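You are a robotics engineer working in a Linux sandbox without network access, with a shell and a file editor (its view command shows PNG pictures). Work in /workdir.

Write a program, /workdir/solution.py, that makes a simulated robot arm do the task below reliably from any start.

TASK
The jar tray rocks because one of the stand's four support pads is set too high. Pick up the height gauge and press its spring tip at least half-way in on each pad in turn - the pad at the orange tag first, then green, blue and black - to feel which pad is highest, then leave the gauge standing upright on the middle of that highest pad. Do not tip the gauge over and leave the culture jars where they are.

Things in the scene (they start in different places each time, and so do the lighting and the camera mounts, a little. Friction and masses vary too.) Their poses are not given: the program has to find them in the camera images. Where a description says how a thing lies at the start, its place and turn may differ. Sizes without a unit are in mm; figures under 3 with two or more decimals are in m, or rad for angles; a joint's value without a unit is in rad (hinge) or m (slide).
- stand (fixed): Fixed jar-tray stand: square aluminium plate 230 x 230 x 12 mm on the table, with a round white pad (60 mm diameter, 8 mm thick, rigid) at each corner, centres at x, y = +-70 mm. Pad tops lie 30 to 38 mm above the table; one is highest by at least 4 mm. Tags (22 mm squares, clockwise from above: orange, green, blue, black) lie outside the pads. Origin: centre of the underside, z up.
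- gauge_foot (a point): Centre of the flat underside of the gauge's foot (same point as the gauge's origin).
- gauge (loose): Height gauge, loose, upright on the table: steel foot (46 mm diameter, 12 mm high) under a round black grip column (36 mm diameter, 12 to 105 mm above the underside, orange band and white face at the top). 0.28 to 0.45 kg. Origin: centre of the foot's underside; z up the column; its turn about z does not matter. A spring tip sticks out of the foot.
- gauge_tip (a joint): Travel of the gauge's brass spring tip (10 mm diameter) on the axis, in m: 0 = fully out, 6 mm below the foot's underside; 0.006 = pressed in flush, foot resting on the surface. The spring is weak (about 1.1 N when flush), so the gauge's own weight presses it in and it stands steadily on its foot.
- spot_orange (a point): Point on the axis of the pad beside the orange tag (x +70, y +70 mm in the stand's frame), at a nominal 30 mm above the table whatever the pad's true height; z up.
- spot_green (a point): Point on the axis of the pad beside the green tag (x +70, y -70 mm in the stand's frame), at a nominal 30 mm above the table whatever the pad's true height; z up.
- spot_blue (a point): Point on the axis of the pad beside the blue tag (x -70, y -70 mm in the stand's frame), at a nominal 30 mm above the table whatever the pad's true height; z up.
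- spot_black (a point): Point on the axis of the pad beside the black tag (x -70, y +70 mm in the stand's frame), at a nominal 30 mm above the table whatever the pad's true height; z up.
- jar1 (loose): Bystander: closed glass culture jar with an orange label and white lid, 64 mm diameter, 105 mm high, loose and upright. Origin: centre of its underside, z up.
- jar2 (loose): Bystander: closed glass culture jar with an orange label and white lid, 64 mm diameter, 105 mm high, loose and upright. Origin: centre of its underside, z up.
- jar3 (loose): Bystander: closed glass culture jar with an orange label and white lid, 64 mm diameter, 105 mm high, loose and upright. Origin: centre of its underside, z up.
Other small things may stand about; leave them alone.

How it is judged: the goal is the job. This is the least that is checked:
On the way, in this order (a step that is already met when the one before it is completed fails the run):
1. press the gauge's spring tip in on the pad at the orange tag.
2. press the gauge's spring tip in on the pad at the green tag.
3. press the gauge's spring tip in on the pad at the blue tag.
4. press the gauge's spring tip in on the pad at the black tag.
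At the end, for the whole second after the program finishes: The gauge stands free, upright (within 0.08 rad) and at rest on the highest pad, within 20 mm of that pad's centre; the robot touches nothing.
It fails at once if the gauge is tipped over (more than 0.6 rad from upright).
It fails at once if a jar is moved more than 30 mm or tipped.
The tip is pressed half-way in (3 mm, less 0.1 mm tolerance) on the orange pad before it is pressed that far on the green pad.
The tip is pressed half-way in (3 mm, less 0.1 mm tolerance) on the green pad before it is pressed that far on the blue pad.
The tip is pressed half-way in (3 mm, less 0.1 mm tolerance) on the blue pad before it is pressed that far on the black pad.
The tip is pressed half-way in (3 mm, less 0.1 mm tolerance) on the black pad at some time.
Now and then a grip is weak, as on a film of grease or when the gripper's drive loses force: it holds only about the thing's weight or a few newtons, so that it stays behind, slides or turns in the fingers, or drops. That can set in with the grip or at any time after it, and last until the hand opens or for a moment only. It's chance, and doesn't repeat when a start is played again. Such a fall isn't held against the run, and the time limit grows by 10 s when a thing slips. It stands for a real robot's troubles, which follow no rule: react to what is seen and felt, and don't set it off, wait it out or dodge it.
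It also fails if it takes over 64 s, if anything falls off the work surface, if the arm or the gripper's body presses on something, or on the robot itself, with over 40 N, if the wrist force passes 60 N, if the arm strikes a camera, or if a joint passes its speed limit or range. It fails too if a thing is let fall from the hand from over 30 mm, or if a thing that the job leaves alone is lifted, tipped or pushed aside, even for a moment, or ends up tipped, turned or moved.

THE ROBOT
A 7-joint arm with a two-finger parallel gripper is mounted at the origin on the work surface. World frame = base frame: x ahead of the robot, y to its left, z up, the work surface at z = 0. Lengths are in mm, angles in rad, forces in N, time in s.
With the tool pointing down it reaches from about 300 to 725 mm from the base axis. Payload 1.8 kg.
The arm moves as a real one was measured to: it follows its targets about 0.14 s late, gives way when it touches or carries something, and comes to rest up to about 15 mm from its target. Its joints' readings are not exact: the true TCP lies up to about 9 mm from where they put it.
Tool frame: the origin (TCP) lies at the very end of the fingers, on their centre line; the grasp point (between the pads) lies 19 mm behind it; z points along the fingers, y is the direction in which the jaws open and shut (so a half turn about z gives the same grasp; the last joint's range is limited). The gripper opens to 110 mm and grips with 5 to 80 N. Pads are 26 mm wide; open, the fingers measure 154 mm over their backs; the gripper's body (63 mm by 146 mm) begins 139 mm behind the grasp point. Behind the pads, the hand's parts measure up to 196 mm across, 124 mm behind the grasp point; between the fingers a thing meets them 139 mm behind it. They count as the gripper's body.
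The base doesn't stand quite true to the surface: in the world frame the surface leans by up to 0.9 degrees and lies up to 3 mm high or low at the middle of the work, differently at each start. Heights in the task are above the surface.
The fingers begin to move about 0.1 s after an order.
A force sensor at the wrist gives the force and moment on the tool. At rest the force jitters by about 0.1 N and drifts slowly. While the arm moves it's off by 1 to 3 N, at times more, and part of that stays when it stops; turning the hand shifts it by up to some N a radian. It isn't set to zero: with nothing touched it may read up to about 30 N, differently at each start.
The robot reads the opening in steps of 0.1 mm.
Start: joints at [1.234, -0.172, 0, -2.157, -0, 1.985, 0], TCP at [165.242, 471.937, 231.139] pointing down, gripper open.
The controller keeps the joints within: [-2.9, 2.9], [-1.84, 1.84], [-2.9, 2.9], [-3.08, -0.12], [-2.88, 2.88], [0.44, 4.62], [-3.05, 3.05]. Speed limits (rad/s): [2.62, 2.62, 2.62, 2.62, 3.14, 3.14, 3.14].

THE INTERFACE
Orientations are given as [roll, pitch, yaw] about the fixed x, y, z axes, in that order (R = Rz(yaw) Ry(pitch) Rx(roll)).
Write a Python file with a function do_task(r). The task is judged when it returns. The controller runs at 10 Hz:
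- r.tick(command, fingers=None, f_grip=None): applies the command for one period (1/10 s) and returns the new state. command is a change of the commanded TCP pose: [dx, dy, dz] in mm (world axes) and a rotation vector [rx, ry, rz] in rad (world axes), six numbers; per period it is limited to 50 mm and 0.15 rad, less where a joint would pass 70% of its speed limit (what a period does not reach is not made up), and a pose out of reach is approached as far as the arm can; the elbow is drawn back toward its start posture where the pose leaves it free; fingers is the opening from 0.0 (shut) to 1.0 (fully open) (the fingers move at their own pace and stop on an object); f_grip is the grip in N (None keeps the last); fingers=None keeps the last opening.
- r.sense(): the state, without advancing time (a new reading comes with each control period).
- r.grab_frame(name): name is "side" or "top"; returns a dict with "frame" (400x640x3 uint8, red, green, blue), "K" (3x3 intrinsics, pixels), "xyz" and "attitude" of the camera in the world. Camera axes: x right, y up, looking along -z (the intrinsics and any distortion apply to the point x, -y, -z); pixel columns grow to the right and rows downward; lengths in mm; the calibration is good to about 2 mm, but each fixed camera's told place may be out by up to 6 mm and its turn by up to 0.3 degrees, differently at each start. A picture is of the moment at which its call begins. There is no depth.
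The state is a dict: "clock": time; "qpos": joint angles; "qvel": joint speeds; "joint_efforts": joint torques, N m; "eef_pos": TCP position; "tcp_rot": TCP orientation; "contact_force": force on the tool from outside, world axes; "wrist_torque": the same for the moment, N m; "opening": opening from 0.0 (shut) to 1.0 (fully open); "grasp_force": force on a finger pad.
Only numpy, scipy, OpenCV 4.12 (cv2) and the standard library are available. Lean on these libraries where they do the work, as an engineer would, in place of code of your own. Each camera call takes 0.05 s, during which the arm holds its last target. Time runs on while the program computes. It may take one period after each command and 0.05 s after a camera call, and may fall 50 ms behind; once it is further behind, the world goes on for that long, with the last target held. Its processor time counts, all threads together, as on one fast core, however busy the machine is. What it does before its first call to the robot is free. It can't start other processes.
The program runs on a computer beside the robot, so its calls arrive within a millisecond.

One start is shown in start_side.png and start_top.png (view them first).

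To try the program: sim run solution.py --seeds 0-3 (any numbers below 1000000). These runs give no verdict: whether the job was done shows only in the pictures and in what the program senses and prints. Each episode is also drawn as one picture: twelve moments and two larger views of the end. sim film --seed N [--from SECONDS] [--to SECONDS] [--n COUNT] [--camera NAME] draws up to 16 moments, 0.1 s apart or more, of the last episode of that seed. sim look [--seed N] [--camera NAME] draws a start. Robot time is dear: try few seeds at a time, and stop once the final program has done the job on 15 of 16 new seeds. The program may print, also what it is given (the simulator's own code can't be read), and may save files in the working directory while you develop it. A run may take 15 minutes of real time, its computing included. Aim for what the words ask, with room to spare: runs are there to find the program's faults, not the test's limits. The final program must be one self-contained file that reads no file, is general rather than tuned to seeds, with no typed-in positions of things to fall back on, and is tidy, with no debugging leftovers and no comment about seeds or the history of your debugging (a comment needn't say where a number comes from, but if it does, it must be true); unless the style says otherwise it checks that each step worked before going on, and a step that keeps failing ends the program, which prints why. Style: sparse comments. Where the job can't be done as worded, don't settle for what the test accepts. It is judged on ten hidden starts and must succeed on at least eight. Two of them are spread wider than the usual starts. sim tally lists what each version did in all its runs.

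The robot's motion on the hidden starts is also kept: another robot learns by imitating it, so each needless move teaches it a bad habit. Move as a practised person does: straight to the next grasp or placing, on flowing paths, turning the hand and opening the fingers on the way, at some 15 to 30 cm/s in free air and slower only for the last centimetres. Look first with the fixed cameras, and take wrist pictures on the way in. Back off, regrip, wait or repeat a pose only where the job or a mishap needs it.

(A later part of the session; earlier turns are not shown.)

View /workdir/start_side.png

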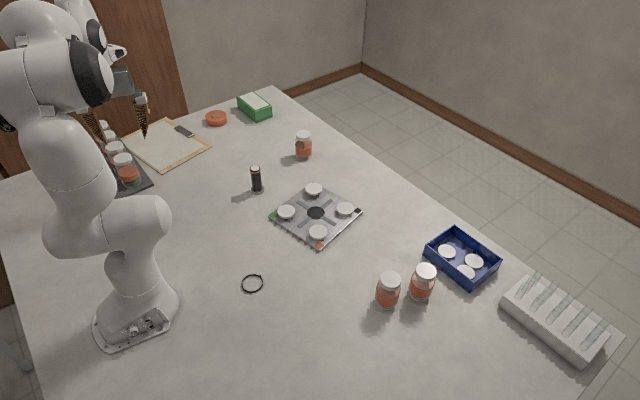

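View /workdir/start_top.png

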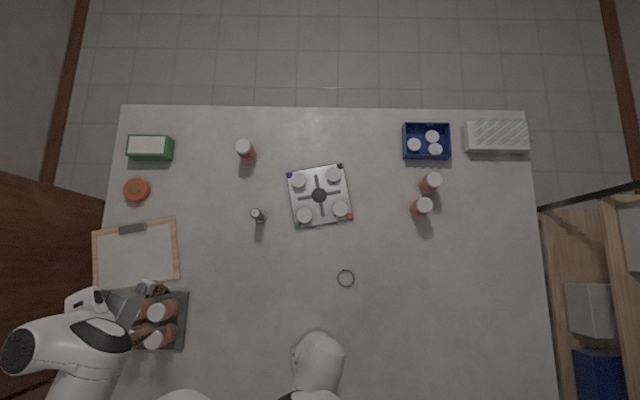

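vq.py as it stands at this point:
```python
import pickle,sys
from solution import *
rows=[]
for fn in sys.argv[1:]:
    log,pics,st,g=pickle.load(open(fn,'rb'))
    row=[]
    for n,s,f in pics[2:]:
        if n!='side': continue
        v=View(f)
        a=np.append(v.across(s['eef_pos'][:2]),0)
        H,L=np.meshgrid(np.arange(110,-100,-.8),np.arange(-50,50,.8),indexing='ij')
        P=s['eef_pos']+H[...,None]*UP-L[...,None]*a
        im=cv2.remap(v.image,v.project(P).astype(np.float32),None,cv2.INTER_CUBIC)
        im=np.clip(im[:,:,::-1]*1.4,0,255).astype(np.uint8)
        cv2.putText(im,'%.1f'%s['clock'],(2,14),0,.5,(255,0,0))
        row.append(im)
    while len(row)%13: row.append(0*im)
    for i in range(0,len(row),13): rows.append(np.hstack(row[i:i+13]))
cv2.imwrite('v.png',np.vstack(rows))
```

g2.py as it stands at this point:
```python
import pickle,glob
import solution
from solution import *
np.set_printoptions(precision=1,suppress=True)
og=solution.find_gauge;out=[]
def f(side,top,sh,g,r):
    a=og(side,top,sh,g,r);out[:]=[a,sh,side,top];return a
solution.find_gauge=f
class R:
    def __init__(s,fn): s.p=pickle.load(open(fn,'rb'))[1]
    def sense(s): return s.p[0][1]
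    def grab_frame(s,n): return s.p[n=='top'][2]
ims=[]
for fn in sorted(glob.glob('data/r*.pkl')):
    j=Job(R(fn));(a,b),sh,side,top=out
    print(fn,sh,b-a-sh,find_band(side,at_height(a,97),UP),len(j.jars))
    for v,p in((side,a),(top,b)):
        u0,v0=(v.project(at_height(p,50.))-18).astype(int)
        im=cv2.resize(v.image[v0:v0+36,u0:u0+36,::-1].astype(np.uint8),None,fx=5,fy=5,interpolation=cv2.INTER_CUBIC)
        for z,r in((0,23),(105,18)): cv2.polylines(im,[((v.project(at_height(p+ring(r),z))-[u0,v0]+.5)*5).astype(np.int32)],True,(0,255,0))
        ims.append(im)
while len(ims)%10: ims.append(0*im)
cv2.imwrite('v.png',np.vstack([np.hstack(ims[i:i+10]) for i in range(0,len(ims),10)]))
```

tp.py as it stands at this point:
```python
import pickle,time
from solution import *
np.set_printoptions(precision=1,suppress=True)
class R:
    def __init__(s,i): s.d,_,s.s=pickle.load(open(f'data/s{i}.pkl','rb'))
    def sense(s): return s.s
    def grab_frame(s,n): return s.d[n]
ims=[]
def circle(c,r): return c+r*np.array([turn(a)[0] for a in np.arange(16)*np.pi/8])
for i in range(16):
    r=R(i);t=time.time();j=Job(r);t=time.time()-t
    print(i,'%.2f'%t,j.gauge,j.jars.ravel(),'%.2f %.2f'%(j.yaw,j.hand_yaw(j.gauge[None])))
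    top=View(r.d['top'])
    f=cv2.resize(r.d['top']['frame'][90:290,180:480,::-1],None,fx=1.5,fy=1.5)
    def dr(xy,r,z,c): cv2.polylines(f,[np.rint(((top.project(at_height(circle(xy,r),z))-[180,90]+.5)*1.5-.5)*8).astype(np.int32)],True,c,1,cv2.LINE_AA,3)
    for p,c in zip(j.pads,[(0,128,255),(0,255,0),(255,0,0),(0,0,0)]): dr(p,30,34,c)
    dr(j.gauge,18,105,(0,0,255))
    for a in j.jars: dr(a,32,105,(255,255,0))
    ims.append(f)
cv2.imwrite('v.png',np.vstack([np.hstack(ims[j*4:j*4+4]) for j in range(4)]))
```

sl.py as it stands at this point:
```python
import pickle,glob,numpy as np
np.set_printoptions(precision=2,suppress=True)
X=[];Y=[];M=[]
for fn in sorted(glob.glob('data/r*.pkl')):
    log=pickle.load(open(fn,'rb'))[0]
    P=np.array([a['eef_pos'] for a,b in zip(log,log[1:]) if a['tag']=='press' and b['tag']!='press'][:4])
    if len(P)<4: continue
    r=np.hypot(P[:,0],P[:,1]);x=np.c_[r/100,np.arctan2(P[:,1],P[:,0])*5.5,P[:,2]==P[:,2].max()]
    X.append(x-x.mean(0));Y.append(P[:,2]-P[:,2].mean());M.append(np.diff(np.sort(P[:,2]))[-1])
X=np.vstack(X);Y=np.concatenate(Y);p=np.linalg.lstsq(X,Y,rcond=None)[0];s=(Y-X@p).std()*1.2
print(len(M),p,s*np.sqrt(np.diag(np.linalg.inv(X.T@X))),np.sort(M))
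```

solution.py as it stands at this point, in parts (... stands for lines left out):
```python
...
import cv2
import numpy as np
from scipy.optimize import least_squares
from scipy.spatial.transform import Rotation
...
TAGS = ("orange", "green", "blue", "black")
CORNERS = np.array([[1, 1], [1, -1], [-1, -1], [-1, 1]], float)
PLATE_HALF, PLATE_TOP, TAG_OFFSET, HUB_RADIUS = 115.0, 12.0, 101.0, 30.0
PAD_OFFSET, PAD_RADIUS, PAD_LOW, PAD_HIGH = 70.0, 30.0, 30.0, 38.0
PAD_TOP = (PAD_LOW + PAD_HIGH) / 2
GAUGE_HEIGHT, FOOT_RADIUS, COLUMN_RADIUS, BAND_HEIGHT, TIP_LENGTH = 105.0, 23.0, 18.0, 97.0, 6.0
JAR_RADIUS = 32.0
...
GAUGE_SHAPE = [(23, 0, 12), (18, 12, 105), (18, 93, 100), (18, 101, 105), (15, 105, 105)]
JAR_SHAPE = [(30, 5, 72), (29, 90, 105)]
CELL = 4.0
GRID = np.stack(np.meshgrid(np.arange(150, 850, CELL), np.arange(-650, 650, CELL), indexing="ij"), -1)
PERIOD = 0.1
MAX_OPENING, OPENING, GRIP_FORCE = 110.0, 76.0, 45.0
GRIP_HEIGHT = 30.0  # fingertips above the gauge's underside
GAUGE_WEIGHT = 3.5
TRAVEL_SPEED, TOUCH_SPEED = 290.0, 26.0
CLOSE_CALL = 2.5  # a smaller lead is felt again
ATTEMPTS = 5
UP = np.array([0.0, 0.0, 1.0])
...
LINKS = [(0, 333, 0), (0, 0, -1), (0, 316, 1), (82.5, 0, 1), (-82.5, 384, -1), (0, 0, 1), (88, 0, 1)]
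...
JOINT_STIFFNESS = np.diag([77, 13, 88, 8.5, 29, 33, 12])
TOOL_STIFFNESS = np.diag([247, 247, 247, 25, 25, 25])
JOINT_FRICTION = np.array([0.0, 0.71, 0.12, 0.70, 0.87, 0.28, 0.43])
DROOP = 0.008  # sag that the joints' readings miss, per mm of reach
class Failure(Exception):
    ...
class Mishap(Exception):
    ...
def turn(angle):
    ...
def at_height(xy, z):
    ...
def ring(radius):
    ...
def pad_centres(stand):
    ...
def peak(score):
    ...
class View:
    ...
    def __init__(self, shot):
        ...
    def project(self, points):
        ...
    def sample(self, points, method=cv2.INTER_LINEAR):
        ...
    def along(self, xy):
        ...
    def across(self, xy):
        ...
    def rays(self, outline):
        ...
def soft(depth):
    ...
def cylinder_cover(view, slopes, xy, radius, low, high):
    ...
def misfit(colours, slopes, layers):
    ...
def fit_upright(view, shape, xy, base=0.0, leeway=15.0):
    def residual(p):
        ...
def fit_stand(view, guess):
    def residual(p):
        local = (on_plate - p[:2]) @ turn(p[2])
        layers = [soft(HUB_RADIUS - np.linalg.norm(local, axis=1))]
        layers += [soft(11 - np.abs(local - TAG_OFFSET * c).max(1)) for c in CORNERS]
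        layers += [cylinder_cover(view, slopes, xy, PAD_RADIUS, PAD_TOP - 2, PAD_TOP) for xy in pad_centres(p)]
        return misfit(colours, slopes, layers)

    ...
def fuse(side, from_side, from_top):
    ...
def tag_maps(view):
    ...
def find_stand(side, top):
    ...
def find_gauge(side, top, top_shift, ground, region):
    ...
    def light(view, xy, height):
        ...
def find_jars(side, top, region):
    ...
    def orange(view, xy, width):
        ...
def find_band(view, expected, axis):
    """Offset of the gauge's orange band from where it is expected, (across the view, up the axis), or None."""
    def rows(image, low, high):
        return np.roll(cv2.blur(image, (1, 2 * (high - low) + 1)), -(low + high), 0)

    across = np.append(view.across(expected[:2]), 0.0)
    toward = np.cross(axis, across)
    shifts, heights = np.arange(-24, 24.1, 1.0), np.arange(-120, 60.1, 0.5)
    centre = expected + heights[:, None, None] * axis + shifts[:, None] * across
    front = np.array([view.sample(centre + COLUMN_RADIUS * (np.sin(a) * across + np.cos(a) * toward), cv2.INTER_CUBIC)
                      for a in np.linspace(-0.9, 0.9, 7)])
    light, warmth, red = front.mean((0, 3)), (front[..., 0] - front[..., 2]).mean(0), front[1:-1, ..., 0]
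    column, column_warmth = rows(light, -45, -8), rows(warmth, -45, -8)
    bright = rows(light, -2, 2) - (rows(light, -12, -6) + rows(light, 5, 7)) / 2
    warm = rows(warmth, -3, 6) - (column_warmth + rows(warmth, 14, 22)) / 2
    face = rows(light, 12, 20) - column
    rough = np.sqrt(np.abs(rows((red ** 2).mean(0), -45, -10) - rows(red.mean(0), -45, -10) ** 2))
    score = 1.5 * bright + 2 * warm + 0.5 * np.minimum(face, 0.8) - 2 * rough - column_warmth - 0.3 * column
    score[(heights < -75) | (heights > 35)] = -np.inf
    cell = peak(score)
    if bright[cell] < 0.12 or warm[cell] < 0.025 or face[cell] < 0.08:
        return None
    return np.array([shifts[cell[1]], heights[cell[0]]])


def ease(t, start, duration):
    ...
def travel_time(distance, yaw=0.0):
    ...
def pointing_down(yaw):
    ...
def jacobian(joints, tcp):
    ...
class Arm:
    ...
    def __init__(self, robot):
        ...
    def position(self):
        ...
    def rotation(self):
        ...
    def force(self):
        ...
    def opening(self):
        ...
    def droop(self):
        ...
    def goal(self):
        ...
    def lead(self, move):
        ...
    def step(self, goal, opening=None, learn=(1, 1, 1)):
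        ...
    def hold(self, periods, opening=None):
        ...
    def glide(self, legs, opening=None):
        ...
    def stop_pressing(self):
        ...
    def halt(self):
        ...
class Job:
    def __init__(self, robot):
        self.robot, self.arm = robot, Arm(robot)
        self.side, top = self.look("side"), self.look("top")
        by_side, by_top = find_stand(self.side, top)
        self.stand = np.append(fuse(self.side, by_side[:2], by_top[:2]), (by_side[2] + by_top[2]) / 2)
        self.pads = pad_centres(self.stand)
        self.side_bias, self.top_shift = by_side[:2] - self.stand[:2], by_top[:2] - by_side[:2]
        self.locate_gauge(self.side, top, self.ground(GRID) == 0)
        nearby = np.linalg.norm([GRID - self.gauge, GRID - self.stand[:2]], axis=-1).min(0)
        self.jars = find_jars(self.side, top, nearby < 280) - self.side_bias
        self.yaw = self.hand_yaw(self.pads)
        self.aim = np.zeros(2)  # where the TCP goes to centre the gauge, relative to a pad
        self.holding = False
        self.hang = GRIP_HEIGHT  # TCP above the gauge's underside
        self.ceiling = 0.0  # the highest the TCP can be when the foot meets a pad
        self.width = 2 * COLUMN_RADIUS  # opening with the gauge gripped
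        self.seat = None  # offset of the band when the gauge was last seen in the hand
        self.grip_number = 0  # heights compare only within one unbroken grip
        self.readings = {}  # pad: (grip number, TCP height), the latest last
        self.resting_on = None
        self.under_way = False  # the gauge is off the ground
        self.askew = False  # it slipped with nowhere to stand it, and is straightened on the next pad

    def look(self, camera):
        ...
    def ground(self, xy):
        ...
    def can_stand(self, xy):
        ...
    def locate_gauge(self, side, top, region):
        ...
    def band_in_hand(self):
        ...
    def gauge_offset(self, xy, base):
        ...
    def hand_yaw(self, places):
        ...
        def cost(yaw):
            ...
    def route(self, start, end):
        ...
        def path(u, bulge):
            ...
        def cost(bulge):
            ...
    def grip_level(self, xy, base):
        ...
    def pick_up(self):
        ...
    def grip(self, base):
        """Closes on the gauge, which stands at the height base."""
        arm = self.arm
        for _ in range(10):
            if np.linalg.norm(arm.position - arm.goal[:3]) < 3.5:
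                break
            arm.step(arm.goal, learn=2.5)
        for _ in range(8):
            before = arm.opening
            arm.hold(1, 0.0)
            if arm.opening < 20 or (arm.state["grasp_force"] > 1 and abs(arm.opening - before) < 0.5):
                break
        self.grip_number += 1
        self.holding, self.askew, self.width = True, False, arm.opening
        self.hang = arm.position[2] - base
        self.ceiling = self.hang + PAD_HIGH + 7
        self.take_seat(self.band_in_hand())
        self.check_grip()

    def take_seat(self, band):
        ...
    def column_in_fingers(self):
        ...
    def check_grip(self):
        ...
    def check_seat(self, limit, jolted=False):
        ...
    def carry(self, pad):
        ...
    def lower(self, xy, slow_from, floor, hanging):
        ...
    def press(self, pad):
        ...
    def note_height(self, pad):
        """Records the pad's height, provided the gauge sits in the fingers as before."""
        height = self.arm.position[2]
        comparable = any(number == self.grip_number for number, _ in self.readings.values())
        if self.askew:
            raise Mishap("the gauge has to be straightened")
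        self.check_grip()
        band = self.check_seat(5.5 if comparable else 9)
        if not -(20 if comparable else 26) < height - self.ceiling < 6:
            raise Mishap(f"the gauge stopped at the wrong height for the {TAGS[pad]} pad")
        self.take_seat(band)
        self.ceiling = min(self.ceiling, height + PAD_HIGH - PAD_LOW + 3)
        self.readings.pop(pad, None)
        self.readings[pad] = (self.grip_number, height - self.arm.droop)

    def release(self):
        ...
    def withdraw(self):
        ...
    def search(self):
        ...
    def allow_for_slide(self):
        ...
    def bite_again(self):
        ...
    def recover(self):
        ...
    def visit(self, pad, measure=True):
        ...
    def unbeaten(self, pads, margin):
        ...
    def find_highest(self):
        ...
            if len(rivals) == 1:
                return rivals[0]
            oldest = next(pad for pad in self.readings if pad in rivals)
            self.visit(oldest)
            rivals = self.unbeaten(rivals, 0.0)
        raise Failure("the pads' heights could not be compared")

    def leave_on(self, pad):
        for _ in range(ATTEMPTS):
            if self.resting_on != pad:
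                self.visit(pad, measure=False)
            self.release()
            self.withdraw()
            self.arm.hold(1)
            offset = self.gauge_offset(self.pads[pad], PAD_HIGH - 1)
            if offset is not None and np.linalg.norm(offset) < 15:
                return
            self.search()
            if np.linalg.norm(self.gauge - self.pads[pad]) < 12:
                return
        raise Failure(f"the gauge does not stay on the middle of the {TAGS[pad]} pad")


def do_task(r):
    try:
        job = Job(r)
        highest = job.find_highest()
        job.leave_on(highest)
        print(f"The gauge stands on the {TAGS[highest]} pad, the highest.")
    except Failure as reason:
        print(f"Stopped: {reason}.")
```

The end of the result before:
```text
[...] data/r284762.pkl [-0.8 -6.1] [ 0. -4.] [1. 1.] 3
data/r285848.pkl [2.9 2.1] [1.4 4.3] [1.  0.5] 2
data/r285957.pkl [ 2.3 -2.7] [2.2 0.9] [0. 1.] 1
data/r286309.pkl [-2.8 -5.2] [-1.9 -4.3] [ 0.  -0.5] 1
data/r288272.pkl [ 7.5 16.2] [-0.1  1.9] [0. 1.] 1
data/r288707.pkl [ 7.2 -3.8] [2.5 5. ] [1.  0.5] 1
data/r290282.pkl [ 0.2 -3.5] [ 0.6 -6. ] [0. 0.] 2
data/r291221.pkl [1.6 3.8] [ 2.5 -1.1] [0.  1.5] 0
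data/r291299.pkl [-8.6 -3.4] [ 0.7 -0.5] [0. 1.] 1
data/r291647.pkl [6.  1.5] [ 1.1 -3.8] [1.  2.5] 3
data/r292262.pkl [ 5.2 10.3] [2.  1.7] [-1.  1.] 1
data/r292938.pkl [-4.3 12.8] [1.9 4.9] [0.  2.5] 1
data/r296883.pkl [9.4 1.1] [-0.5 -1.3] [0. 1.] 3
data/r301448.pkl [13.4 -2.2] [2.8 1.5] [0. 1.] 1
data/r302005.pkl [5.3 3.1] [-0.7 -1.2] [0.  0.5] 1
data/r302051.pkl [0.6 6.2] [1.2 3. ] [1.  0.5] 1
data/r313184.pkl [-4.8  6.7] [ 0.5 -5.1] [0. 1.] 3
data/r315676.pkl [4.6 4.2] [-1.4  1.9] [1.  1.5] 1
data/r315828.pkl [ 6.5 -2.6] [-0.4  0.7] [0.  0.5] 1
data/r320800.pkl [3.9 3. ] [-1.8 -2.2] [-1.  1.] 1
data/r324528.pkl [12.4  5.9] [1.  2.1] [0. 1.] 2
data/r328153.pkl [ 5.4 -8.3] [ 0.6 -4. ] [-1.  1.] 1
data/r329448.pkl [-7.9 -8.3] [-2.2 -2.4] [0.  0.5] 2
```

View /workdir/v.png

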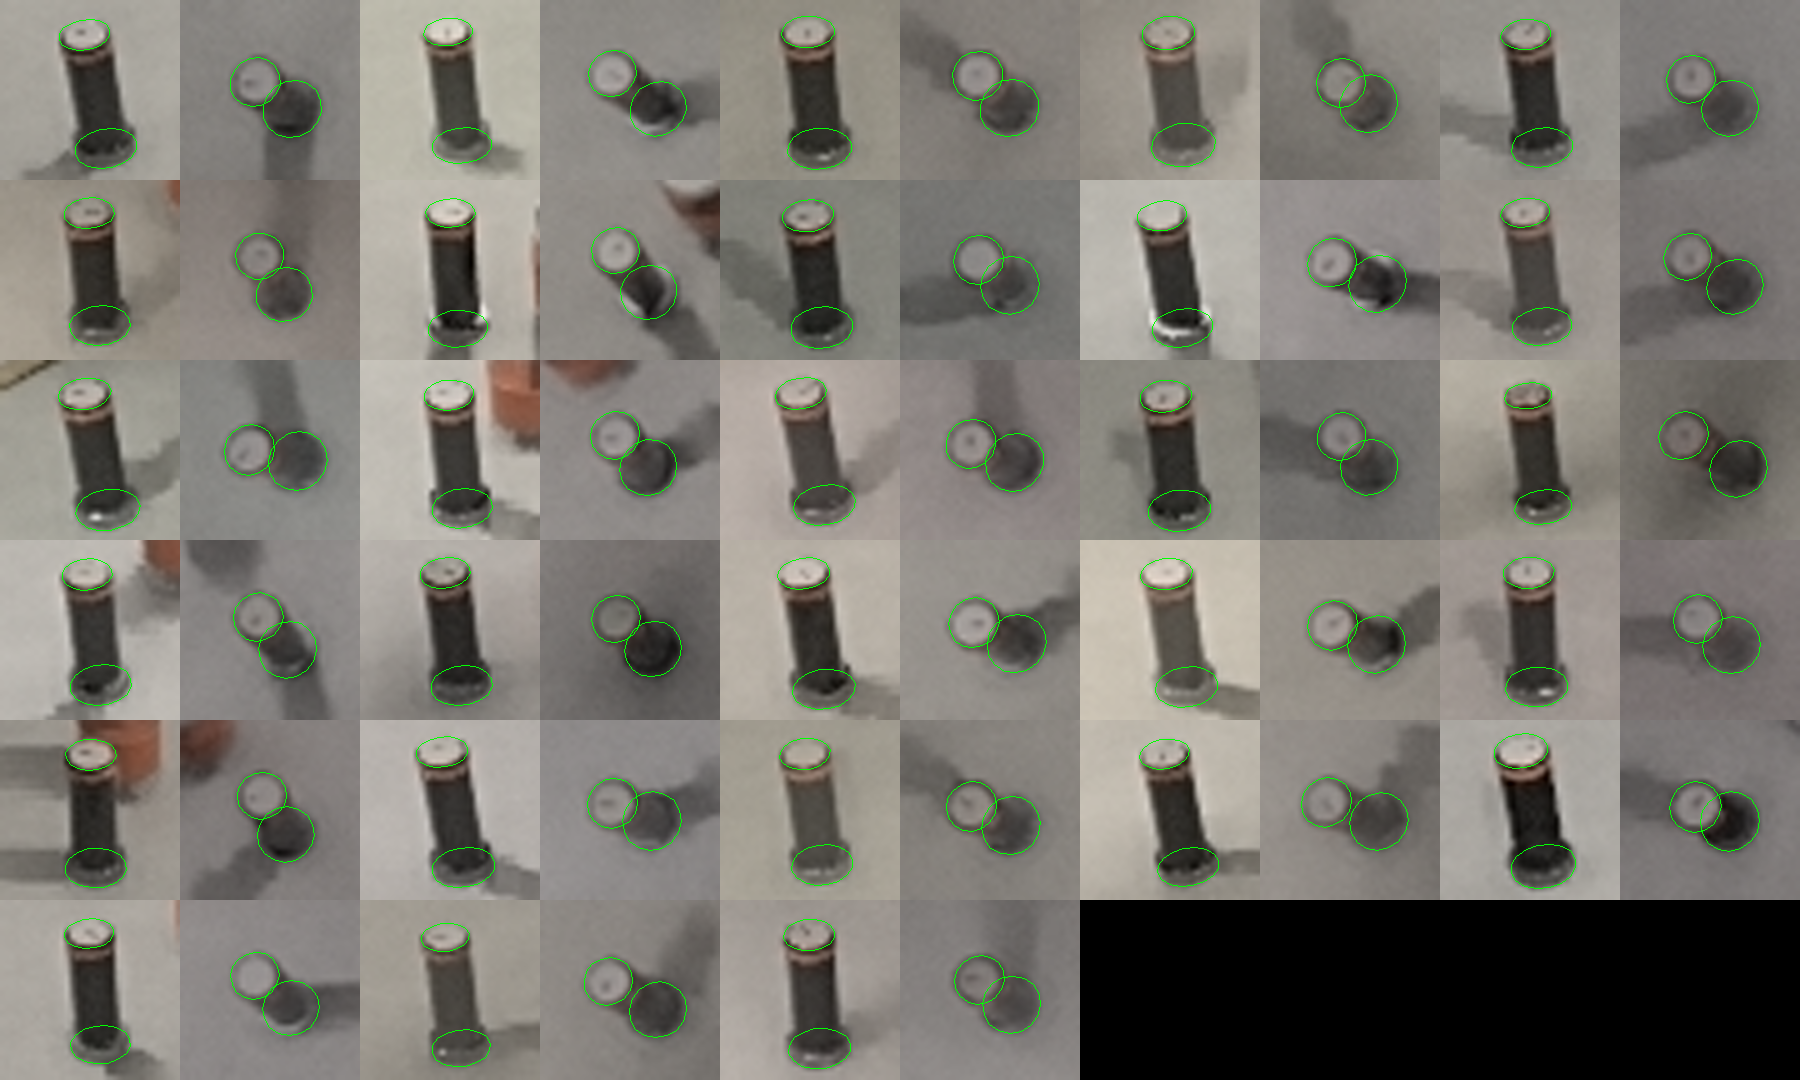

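```bash
cd /workdir; python3 - <<'E'
s=open('solution.py').read()
def rep(a,b):
    global s
    assert s.count(a)==1,(s.count(a),a)
    s=s.replace(a,b)
rep('''        self.take_seat(self.band_in_hand())
        self.check_grip()
''','''        self.seat = None
        self.check_grip()
        self.take_seat(self.band_in_hand())
''')
rep('''height - self.arm.droop)
''','''height - self.arm.droop)
        print(f"The {TAGS[pad]} pad is felt at {height - self.arm.droop - self.hang:.1f} mm.")
''')
rep('''            if offset is not None and np.linalg.norm(offset) < 15:
                return
            self.search()
            if np.linalg.norm(self.gauge - self.pads[pad]) < 12:
                return
''','''            if offset is None or np.linalg.norm(offset) > 14:
                self.search()
                offset = self.gauge - self.pads[pad]
            if np.linalg.norm(offset) <= 14:
                return np.linalg.norm(offset)
''')
rep("    def leave_on(self, pad):\n",'''    def leave_on(self, pad):
        """Stands the gauge on the pad and returns how far from the middle it is seen."""
''')
rep('''        job.leave_on(highest)
        print(f"The gauge stands on the {TAGS[highest]} pad, the highest.")''','''        offset = job.leave_on(highest)
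        print(f"The gauge stands on the {TAGS[highest]} pad, the highest, {offset:.0f} mm from its middle.")''')
open('solution.py','w').write(s)
E
sim run solution.py --seeds 200-207 > o1.txt; cat > fm.sh <<'E'
grep -v drawn $1 | sed 's/ pad is felt at//; s/The //; s/peaks.*limit)://; s/printed://; s/, [0-9.]* s of it.*//; s/ mm\.//' | tr -s ' \n' ' ' | sed 's/seed /\nseed /g'; echo; grep drawn $1 | tail -1
E
sh fm.sh o1.txt
```

```text

seed 200: ran (20.21 s {'wrist_N': 7.67, 'joint_speed': 0.38} orange 31.9 green 36.6 blue 30.3 black 32.0 gauge stands on the green pad, the highest, 8 mm from its middle. 
seed 201: ran (18.6 s {'wrist_N': 6.61, 'joint_speed': 0.26} orange 36.3 green 30.0 blue 29.5 black 28.9 gauge stands on the orange pad, the highest, 6 mm from its middle. 
seed 202: ran (19.12 s {'wrist_N': 7.17, 'joint_speed': 0.33} orange 36.4 green 30.2 blue 29.3 black 29.8 gauge stands on the orange pad, the highest, 2 mm from its middle. 
seed 203: ran (20.61 s {'wrist_N': 7.42, 'joint_speed': 0.28} orange 33.9 green 33.6 blue 38.5 black 33.2 gauge stands on the blue pad, the highest, 7 mm from its middle. 
seed 204: ran (19.87 s {'wrist_N': 5.86, 'joint_speed': 0.35} orange 34.4 green 28.4 blue 29.0 black 30.0 gauge stands on the orange pad, the highest, 2 mm from its middle. 
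seed 205: ran (20.61 s {'wrist_N': 6.81, 'joint_speed': 0.3} orange 28.0 green 28.3 blue 37.0 black 32.1 gauge stands on the blue pad, the highest, 6 mm from its middle. 
seed 206: ran (19.47 s {'wrist_N': 5.2, 'joint_speed': 0.3} orange 41.7 green 34.1 blue 33.2 black 34.0 gauge stands on the orange pad, the highest, 6 mm from its middle. 
seed 207: ran (18.65 s {'wrist_N': 6.02, 'joint_speed': 0.25} orange 37.5 green 30.1 blue 32.3 black 32.0 gauge stands on the orange pad, the highest, 3 mm from its middle. 8 run 
seed 207 drawn, picture: /workdir/pics/film_73_207.png
```

```bash
cd /workdir; sim run solution.py --seeds 208-215 > o2.txt; sh fm.sh o2.txt
```

View /workdir/pics/film_73_200.png

```text

seed 208: ran (18.93 s {'wrist_N': 6.17, 'joint_speed': 0.28} orange 29.2 green 27.1 blue 35.1 black 28.6 gauge stands on the blue pad, the highest, 4 mm from its middle. 
seed 209: ran (19.37 s {'wrist_N': 6.93, 'joint_speed': 0.28} orange 38.7 green 31.1 blue 30.1 black 30.4 gauge stands on the orange pad, the highest, 7 mm from its middle. 
seed 210: ran (19.66 s {'wrist_N': 5.73, 'joint_speed': 0.26} orange 29.8 green 31.8 blue 38.0 black 31.6 gauge stands on the blue pad, the highest, 1 mm from its middle. 
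seed 211: ran (19.6 s {'wrist_N': 6.66, 'joint_speed': 0.28} orange 34.8 green 27.1 blue 26.7 black 26.8 gauge stands on the orange pad, the highest, 4 mm from its middle. 
seed 212: ran (15.8 s {'wrist_N': 7.64, 'joint_speed': 0.28} orange 33.9 green 35.2 blue 36.0 black 41.7 gauge stands on the black pad, the highest, 7 mm from its middle. 
seed 213: ran (19.67 s {'wrist_N': 6.28, 'joint_speed': 0.31} orange 39.1 green 32.1 blue 30.2 black 30.7 gauge stands on the orange pad, the highest, 2 mm from its middle. 
seed 214: ran (18.88 s {'wrist_N': 6.44, 'joint_speed': 0.26} orange 27.5 green 29.3 blue 36.2 black 28.0 gauge stands on the blue pad, the highest, 6 mm from its middle. 
seed 215: ran (19.89 s {'wrist_N': 6.24, 'joint_speed': 0.26} orange 34.6 green 31.8 blue 31.6 black 40.0 Stopped: the gauge is not seen standing upright within reach. 8 run 
seed 215 drawn, picture: /workdir/pics/film_81_215.png
```

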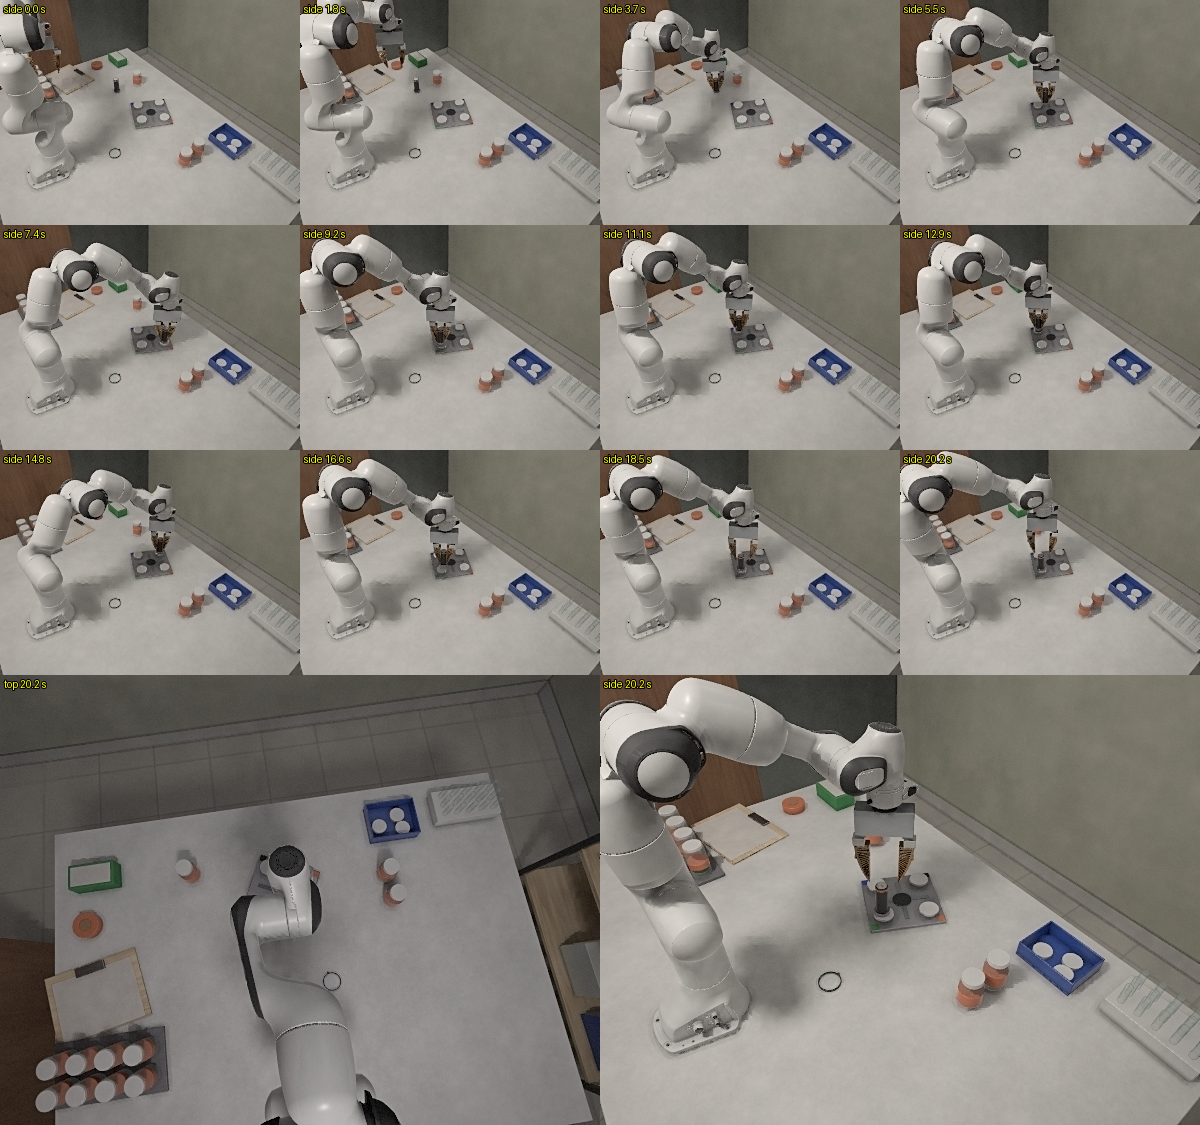

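View /workdir/pics/film_81_215.png

```bash
cd /workdir; cat solution.py wrap.py > dev.py; sim run dev.py --seeds 215 | tee o3.txt; k=$(awk '/log/{print $2}' o3.txt); python3 vq.py data/r$k.pkl
```

View /workdir/v.png

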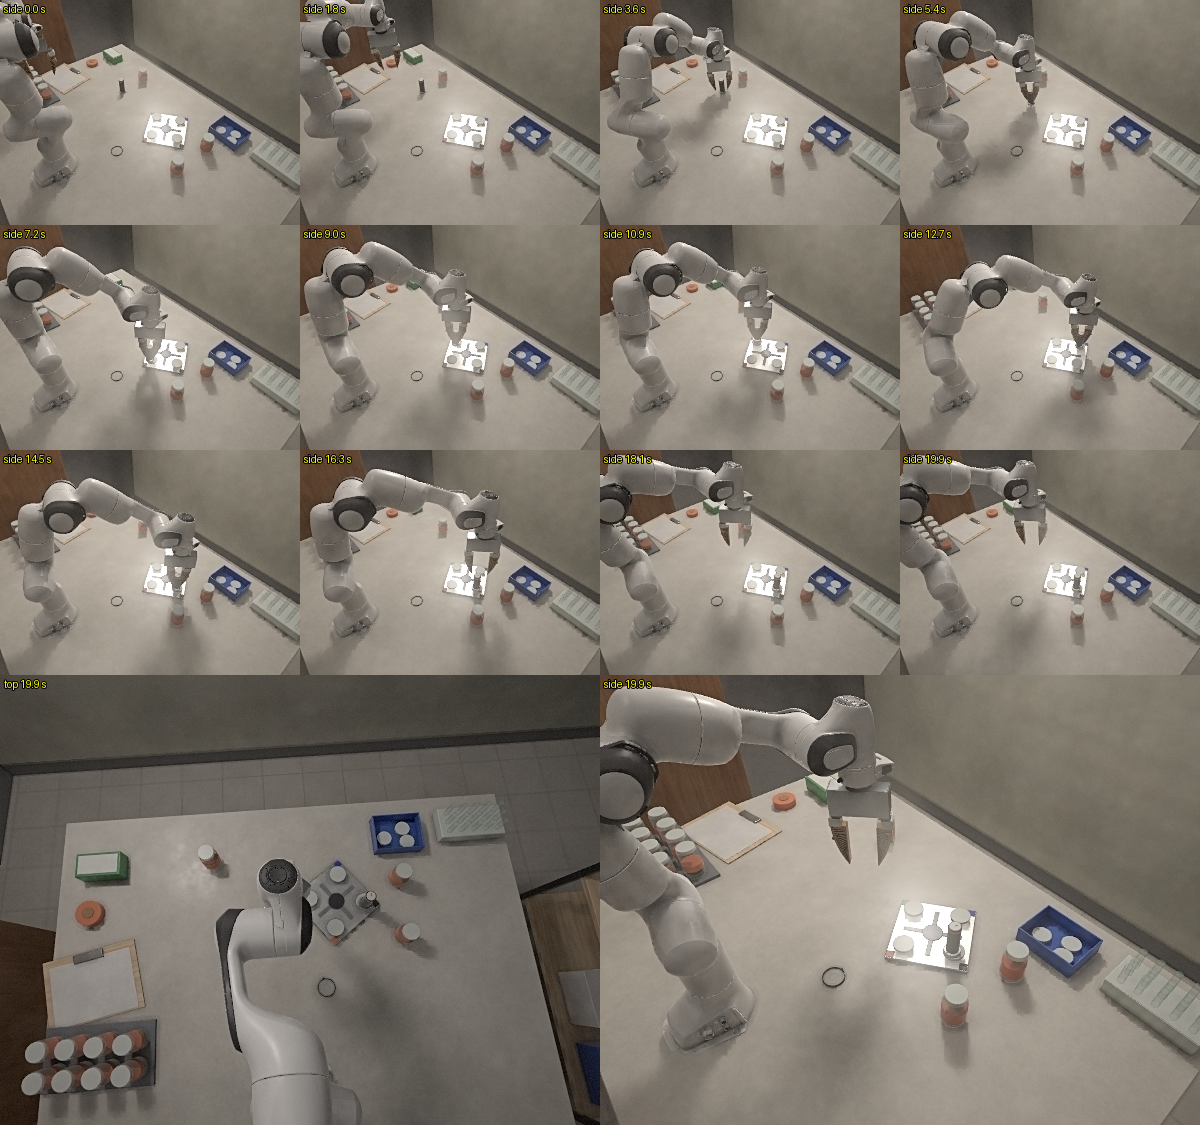

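```text
seed 215: ran (19.82 s, 0.32 s of it while the program computed)
  peaks (forces smoothed over 0.04 s; joint_speed as a share of its limit): {'wrist_N': 6.24, 'joint_speed': 0.26}
  printed:
    The orange pad is felt at 34.6 mm.
    The green pad is felt at 31.8 mm.
    The blue pad is felt at 31.6 mm.
    The black pad is felt at 40.0 mm.
    Stopped: the gauge is not seen standing upright within reach.
    log 296928
seed 215 drawn, picture: /workdir/pics/film_82_215.png
1 run
```

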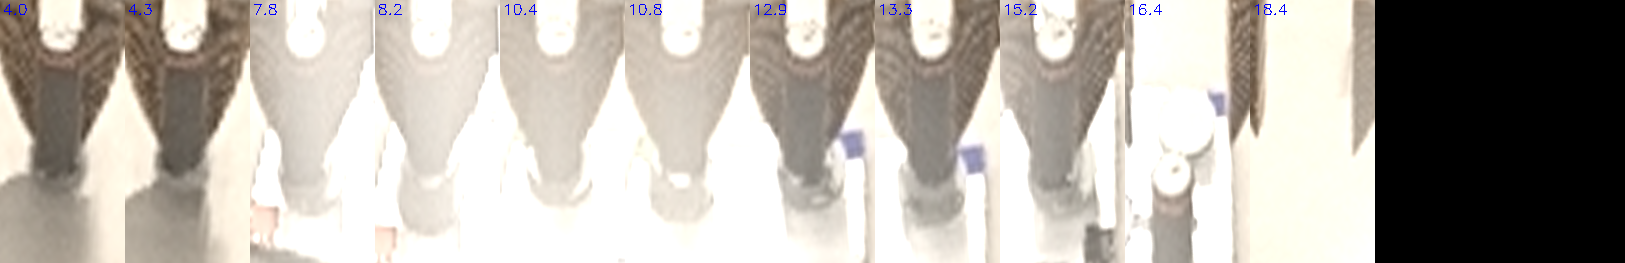

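```bash
cd /workdir; cp solution.py old.py; python3 - <<'E'
s=open('solution.py').read()
a="    light, warmth, red = front.mean"
s=s.replace(a,'''    glare = max(0.0, np.percentile(np.exp(front.mean((0, 3))[(heights > -70) & (heights < 10)]), 8) - 55)
    front = np.log(np.maximum(np.exp(front) - glare, 20))
'''+a)
open('solution.py','w').write(s)
E
cat > g3.py <<'E'
import pickle,glob,old
from solution import *
np.set_printoptions(precision=1,suppress=True)
class R:
    def __init__(s,fn): s.log,s.p=pickle.load(open(fn,'rb'))[:2]
    def sense(s): return s.p[0][1]
    def grab_frame(s,n): return s.p[n=='top'][2]
N=fp=fpo=neg=0
for fn in sorted(glob.glob('data/r*.pkl')):
    r=R(fn);j=Job(r)
    for n,s,f in r.p[2:]:
        if n!='side':continue
        v=View(f);ax=-Rotation.from_euler('xyz',s['tcp_rot']).as_matrix()[:,2]
        if s['opening']>.4:
            pad=j.pads[np.linalg.norm(j.pads-s['eef_pos'][:2],axis=1).argmin()]
            e=at_height(pad+j.side_bias,37+97)
            for p in j.pads:
                if (p!=pad).any() :
                    q=at_height(p+j.side_bias,134.);neg+=1;fp+=find_band(v,q,UP) is not None;fpo+=old.find_band(v,q,UP) is not None
        else: e=s['eef_pos']+(97-28.5)*ax+np.append(j.side_bias,0)
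        a,b=old.find_band(v,e,ax),find_band(v,e,ax);N+=1
        if a is None or b is None or abs(a-b)[1]>1 or abs(a-b)[0]>3 or '296928' in fn: print(fn,round(s['clock'],1),round(s['opening'],2),a,b)
print(N,neg,fpo,fp)
E
python3 g3.py
```

```text
data/r285848.pkl 4.2 0.3 [-7. -5.] [10.  -7.5]
data/r288707.pkl 13.5 0.29 [1. 6.] [4.  7.5]
data/r292262.pkl 4.4 0.68 None None
data/r292262.pkl 7.1 0.69 None None
data/r296928.pkl 4.0 0.3 [2.  7.5] [2.  7.5]
data/r296928.pkl 4.3 0.3 [2.  6.5] [2.  6.5]
data/r296928.pkl 7.8 0.3 None None
data/r296928.pkl 8.2 0.3 None None
data/r296928.pkl 10.4 0.3 None None
data/r296928.pkl 10.8 0.3 None None
data/r296928.pkl 12.9 0.3 [5.  5.5] [5.  5.5]
data/r296928.pkl 13.3 0.3 [6.  5.5] [6. 5.]
data/r296928.pkl 15.2 0.3 [6.  6.5] [6.  6.5]
data/r296928.pkl 16.4 0.69 None [ 6.  12.5]
data/r296928.pkl 18.4 0.69 None None
data/r324528.pkl 5.9 0.69 None None
304 108 6 5
```

```bash
cd /workdir; sed -i 's/np.exp(front) - glare, 20)/np.exp(front) - glare, 8)/' solution.py; python3 g3.py | grep -v 296928; cat > g4.py <<'E'
exec(open('g3.py').read().split('N=fp')[0])
r=R('data/r296928.pkl');j=Job(r);print(j.side_bias,j.top_shift,j.pads[3],[s['eef_pos'] for s in r.log if s['tag']=='relea'])
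side,top=View(r.p[-2][2]),View(r.p[-1][2])
padtop=j.pads[3]+j.side_bias+j.top_shift
print('top offset',fit_upright(top,GAUGE_SHAPE,padtop,38,6)-padtop,'side',fit_upright(side,GAUGE_SHAPE,j.pads[3]+j.side_bias,38,8)-j.pads[3]-j.side_bias)
ims=[]
for v,P in((View(r.p[0][2]),j.pads+j.side_bias),(side,j.pads+j.side_bias),(top,j.pads+j.side_bias+j.top_shift)):
    u0,v0=(v.project(at_height(j.stand[:2],40.))-50).astype(int)
    im=cv2.resize(v.image[v0:v0+100,u0:u0+100,::-1].astype(np.uint8),None,fx=6,fy=6,interpolation=cv2.INTER_CUBIC)
    for p,z,rr in[(p,34,30) for p in P]+[(P[3],143,18)]: cv2.polylines(im,[((v.project(at_height(p+ring(rr),z))-[u0,v0]+.5)*6).astype(np.int32)],True,(0,255,0))
    ims.append(im)
cv2.imwrite('v.png',np.hstack(ims))
E
python3 g4.py
```

View /workdir/v.png

```text
data/r292262.pkl 4.4 0.68 None None
data/r292262.pkl 7.1 0.69 None None
data/r324528.pkl 5.9 0.69 None None
304 108 6 11
[-1.5 -1.6] [1.8 2. ] [ 542.3 -262.6] [array([ 544. , -262. ,   68.6]), array([ 543.9, -261.8,   67.6])]
top offset [-6.5  1.4] side [-4.   3.4]
```

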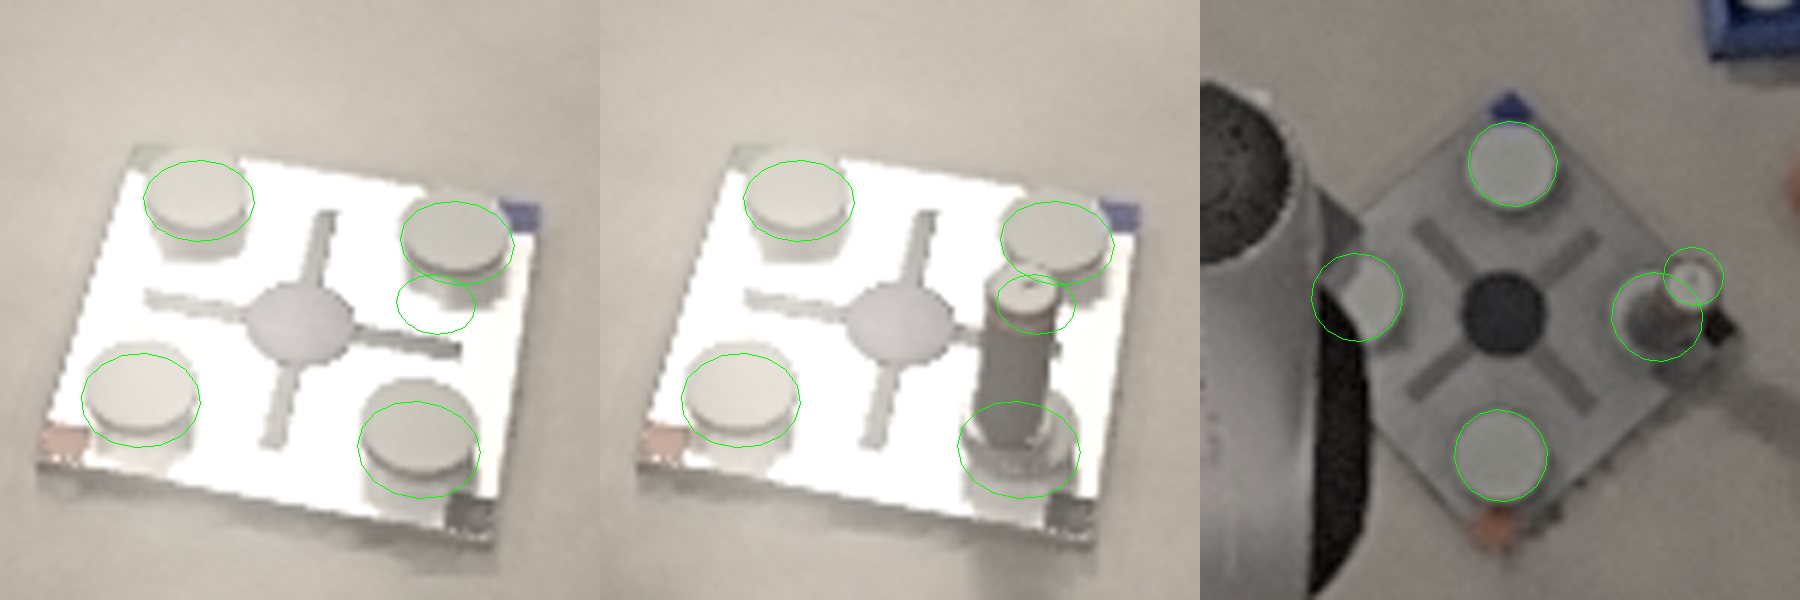

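```bash
cd /workdir; python3 g2.py | sed 's/[][]/ /g' > a.txt; python3 - <<'E'
s=open('solution.py').read()
a="        layers += [cylinder_cover(view, slopes, xy, PAD_RADIUS, PAD_TOP - 2, PAD_TOP) for xy in pad_centres(p)]\n"
assert a in s
s=s.replace(a,'''        for low, high in ((PLATE_TOP, PAD_TOP - 8), (PAD_TOP - 1, PAD_TOP)):  # each pad's shade, then its top
            layers += [cylinder_cover(view, slopes, xy, PAD_RADIUS, low, high) for xy in pad_centres(p)]
''')
open('solution.py','w').write(s)
E
python3 g2.py | sed 's/[][]/ /g' > b.txt; paste a.txt b.txt | awk '{print $1,$2,$3,"->",$10,$11,"|",$4,$5,"->",$12,$13; a+=$4*$4+$5*$5;b+=$12*$12+$13*$13} END{print sqrt(a/NR),sqrt(b/NR)}'; python3 g4.py; python3 g3.py | grep 16.4; OMP_NUM_THREADS=1 python3 tp.py | cut -c1-8 | head -4; python3 g4.py >/dev/null
```

View /workdir/v.png

```text
data/r269073.pkl 2. -8.1 -> 4.9 -4.8 | -0.6 -0.6 -> -3.5 -3.9
data/r275764.pkl 1.9 -1.1 -> 2.9 1.2 | 2.6 2.5 -> 1.5 0.2
data/r277406.pkl 2.9 5. -> 3.3 6.6 | -0.7 1.5 -> -1.1 -0.
data/r279084.pkl -5.7 -0.1 -> -5.4 0.7 | -1.8 -2.7 -> -2.1 -3.5
data/r283305.pkl 5.5 6.4 -> 6. 8.4 | -2.4 -2.5 -> -2.9 -4.4
data/r284762.pkl -0.8 -6.1 -> -0.2 -5. | 0. -4. -> -0.4 -5.1
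data/r285848.pkl 2.9 2.1 -> 1.5 2.4 | 1.4 4.3 -> 3.4 4.6
data/r285957.pkl 2.3 -2.7 -> 2.2 -1.7 | 2.2 0.9 -> 2.3 -0.1
data/r286309.pkl -2.8 -5.2 -> -3.2 -3.6 | -1.9 -4.3 -> -1. -4.9
data/r288272.pkl 7.5 16.2 -> -1.5 6.3 | -0.1 1.9 -> 6. 8.
data/r288707.pkl 7.2 -3.8 -> 7.5 -2.7 | 2.5 5. -> 2.1 3.9
data/r290282.pkl 0.2 -3.5 -> 1.4 -1.1 | 0.6 -6. -> -0.4 -8.
data/r291221.pkl 1.6 3.8 -> 2. 4.8 | 2.5 -1.1 -> 2.1 -2.1
data/r291299.pkl -8.6 -3.4 -> -8.3 -2.1 | 0.7 -0.5 -> 0.4 -1.8
data/r291647.pkl 6. 1.5 -> 6.6 2.9 | 1.1 -3.8 -> 2.3 -2.5
data/r292262.pkl 5.2 10.3 -> 6.2 11.5 | 2. 1.7 -> 0.9 0.5
data/r292938.pkl -4.3 12.8 -> -4.2 13.5 | 1.9 4.9 -> 1.8 4.3
data/r296883.pkl 9.4 1.1 -> 10.6 3. | -0.5 -1.3 -> -1.6 -3.2
data/r296928.pkl 1.8 2. -> -4.7 -2.3 | -3.8 -8. -> 2.3 -6.1
data/r301448.pkl 13.4 -2.2 -> 14. 0.3 | 2.8 1.5 -> 2.3 -1.
data/r302005.pkl 5.3 3.1 -> 5.4 3.8 | -0.7 -1.2 -> -0.8 -1.9
data/r302051.pkl 0.6 6.2 -> 1.1 8.3 | 1.2 3. -> 0.7 0.9
data/r313184.pkl -4.8 6.7 -> -3.8 8.8 | 0.5 -5.1 -> -0.3 -7.2
data/r315676.pkl 4.6 4.2 -> 5. 5.1 | -1.4 1.9 -> -1.8 1.
data/r315828.pkl 6.5 -2.6 -> 6.8 -1.2 | -0.4 0.7 -> -0.7 -0.7
data/r320800.pkl 3.9 3. -> 4. 3.7 | -1.8 -2.2 -> -1.9 -2.9
data/r324528.pkl 12.4 5.9 -> 13.6 8.9 | 1. 2.1 -> 0.2 -0.5
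data/r328153.pkl 5.4 -8.3 -> 6.1 -6.4 | 0.6 -4. -> -0.1 -5.8
data/r329448.pkl -7.9 -8.3 -> -7.5 -7.1 | -2.2 -2.4 -> -2.6 -3.6
3.75348 4.49095
[3.5 2.2] [-4.7 -2.3] [ 543.3 -261.7] [array([ 544. , -262. ,   68.6]), array([ 543.9, -261.8,   67.6])]
top offset [-5.9  1.1] side [-3.7  4.1]
data/r296928.pkl 16.4 0.69 None [7. 3.]
0 0.42 [
1 0.38 [
2 0.32 [
3 0.39 [
```

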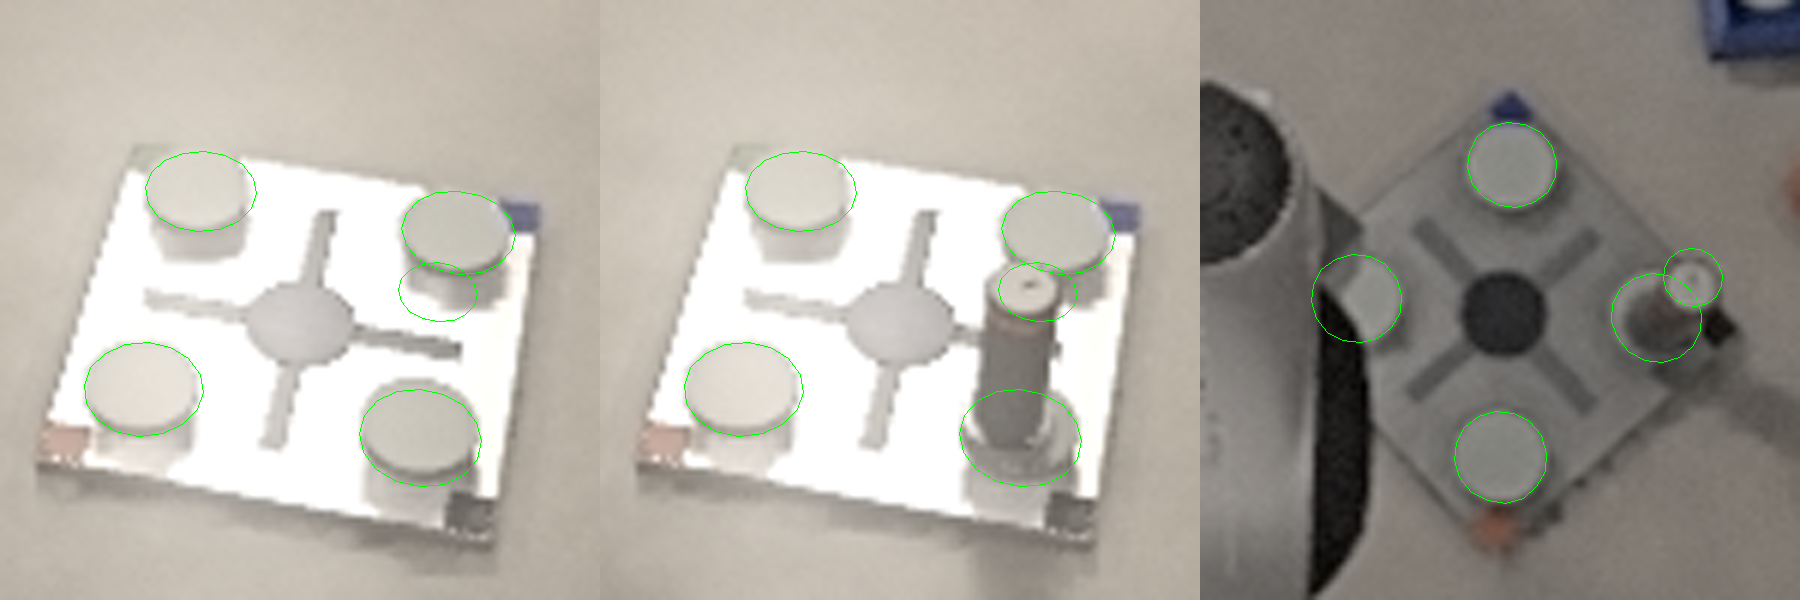

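```bash
cd /workdir; cp old.py solution.py; mkdir -p dev; mv old.py dbg.py dev.py wrap.py exp1.py grab.py percep.py band.py bd*.py g?.py v*.py fit.py sl.py pl.py tp.py fm.sh *.txt m_*.png v.png data dev/; rm -rf __pycache__; ls; sim tally | tail -8; grep -n "DBG\|seed\|pickle" solution.py; sed -n 1,50p solution.py
```

```text
dev
pics
solution.py
start_side.png
start_top.png
version 8, dev.py: 4 runs, on seeds 13-16; peak wrist force 7 N, highest fall 3 mm, largest shift of a thing to be left alone 0 mm
version 9, dev.py: 4 runs, on seeds 13-16; peak wrist force 6 N, highest fall 0 mm, largest shift of a thing to be left alone 0 mm
version 10, dev.py: 3 runs, on seeds 3,15-16; peak wrist force 6 N, highest fall 0 mm, largest shift of a thing to be left alone 0 mm
version 11, dev.py: 2 runs, on seeds 15-16; peak wrist force 9 N, highest fall 8 mm, largest shift of a thing to be left alone 0 mm
version 12, dev.py: 1 runs, on seeds 16; peak wrist force 7 N, highest fall 0 mm, largest shift of a thing to be left alone 0 mm
version 13, dev.py: 8 runs, on seeds 100-107; peak wrist force 8 N, highest fall 0 mm, largest shift of a thing to be left alone 0 mm
version 14, solution.py as it stands: 16 runs, on seeds 200-215; peak wrist force 8 N, highest fall 0 mm, largest shift of a thing to be left alone 0 mm
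version 15, dev.py: 1 runs, on seeds 215; peak wrist force 6 N, highest fall 0 mm, largest shift of a thing to be left alone 0 mm
"""Feel the stand's four pads with the height gauge and leave it on the highest one. Units: mm, rad, N, s."""
import cv2
import numpy as np
from scipy.optimize import least_squares
from scipy.spatial.transform import Rotation

cv2.setNumThreads(1)

TAGS = ("orange", "green", "blue", "black")
CORNERS = np.array([[1, 1], [1, -1], [-1, -1], [-1, 1]], float)
PLATE_HALF, PLATE_TOP, TAG_OFFSET, HUB_RADIUS = 115.0, 12.0, 101.0, 30.0
PAD_OFFSET, PAD_RADIUS, PAD_LOW, PAD_HIGH = 70.0, 30.0, 30.0, 38.0
PAD_TOP = (PAD_LOW + PAD_HIGH) / 2
GAUGE_HEIGHT, FOOT_RADIUS, COLUMN_RADIUS, BAND_HEIGHT, TIP_LENGTH = 105.0, 23.0, 18.0, 97.0, 6.0
JAR_RADIUS = 32.0
# Stacked cylinders (radius, bottom, top) in the order they are painted.
GAUGE_SHAPE = [(23, 0, 12), (18, 12, 105), (18, 93, 100), (18, 101, 105), (15, 105, 105)]
JAR_SHAPE = [(30, 5, 72), (29, 90, 105)]

CELL = 4.0
GRID = np.stack(np.meshgrid(np.arange(150, 850, CELL), np.arange(-650, 650, CELL), indexing="ij"), -1)

PERIOD = 0.1
MAX_OPENING, OPENING, GRIP_FORCE = 110.0, 76.0, 45.0
GRIP_HEIGHT = 30.0  # fingertips above the gauge's underside
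GAUGE_WEIGHT = 3.5
TRAVEL_SPEED, TOUCH_SPEED = 290.0, 26.0
CLOSE_CALL = 2.5  # a smaller lead is felt again
ATTEMPTS = 5
UP = np.array([0.0, 0.0, 1.0])

# Per link: length (mm), offset (mm), twist (quarter turns).
LINKS = [(0, 333, 0), (0, 0, -1), (0, 316, 1), (82.5, 0, 1), (-82.5, 384, -1), (0, 0, 1), (88, 0, 1)]
# Compliance and friction in SI units, fitted to the arm's tracking errors.
JOINT_STIFFNESS = np.diag([77, 13, 88, 8.5, 29, 33, 12])
TOOL_STIFFNESS = np.diag([247, 247, 247, 25, 25, 25])
JOINT_FRICTION = np.array([0.0, 0.71, 0.12, 0.70, 0.87, 0.28, 0.43])
DROOP = 0.008  # sag that the joints' readings miss, per mm of reach


class Failure(Exception):
    """The job cannot go on."""


class Mishap(Exception):
    """The gauge is not in the hand as it should be."""


def turn(angle):
    c, s = np.cos(angle), np.sin(angle)
```

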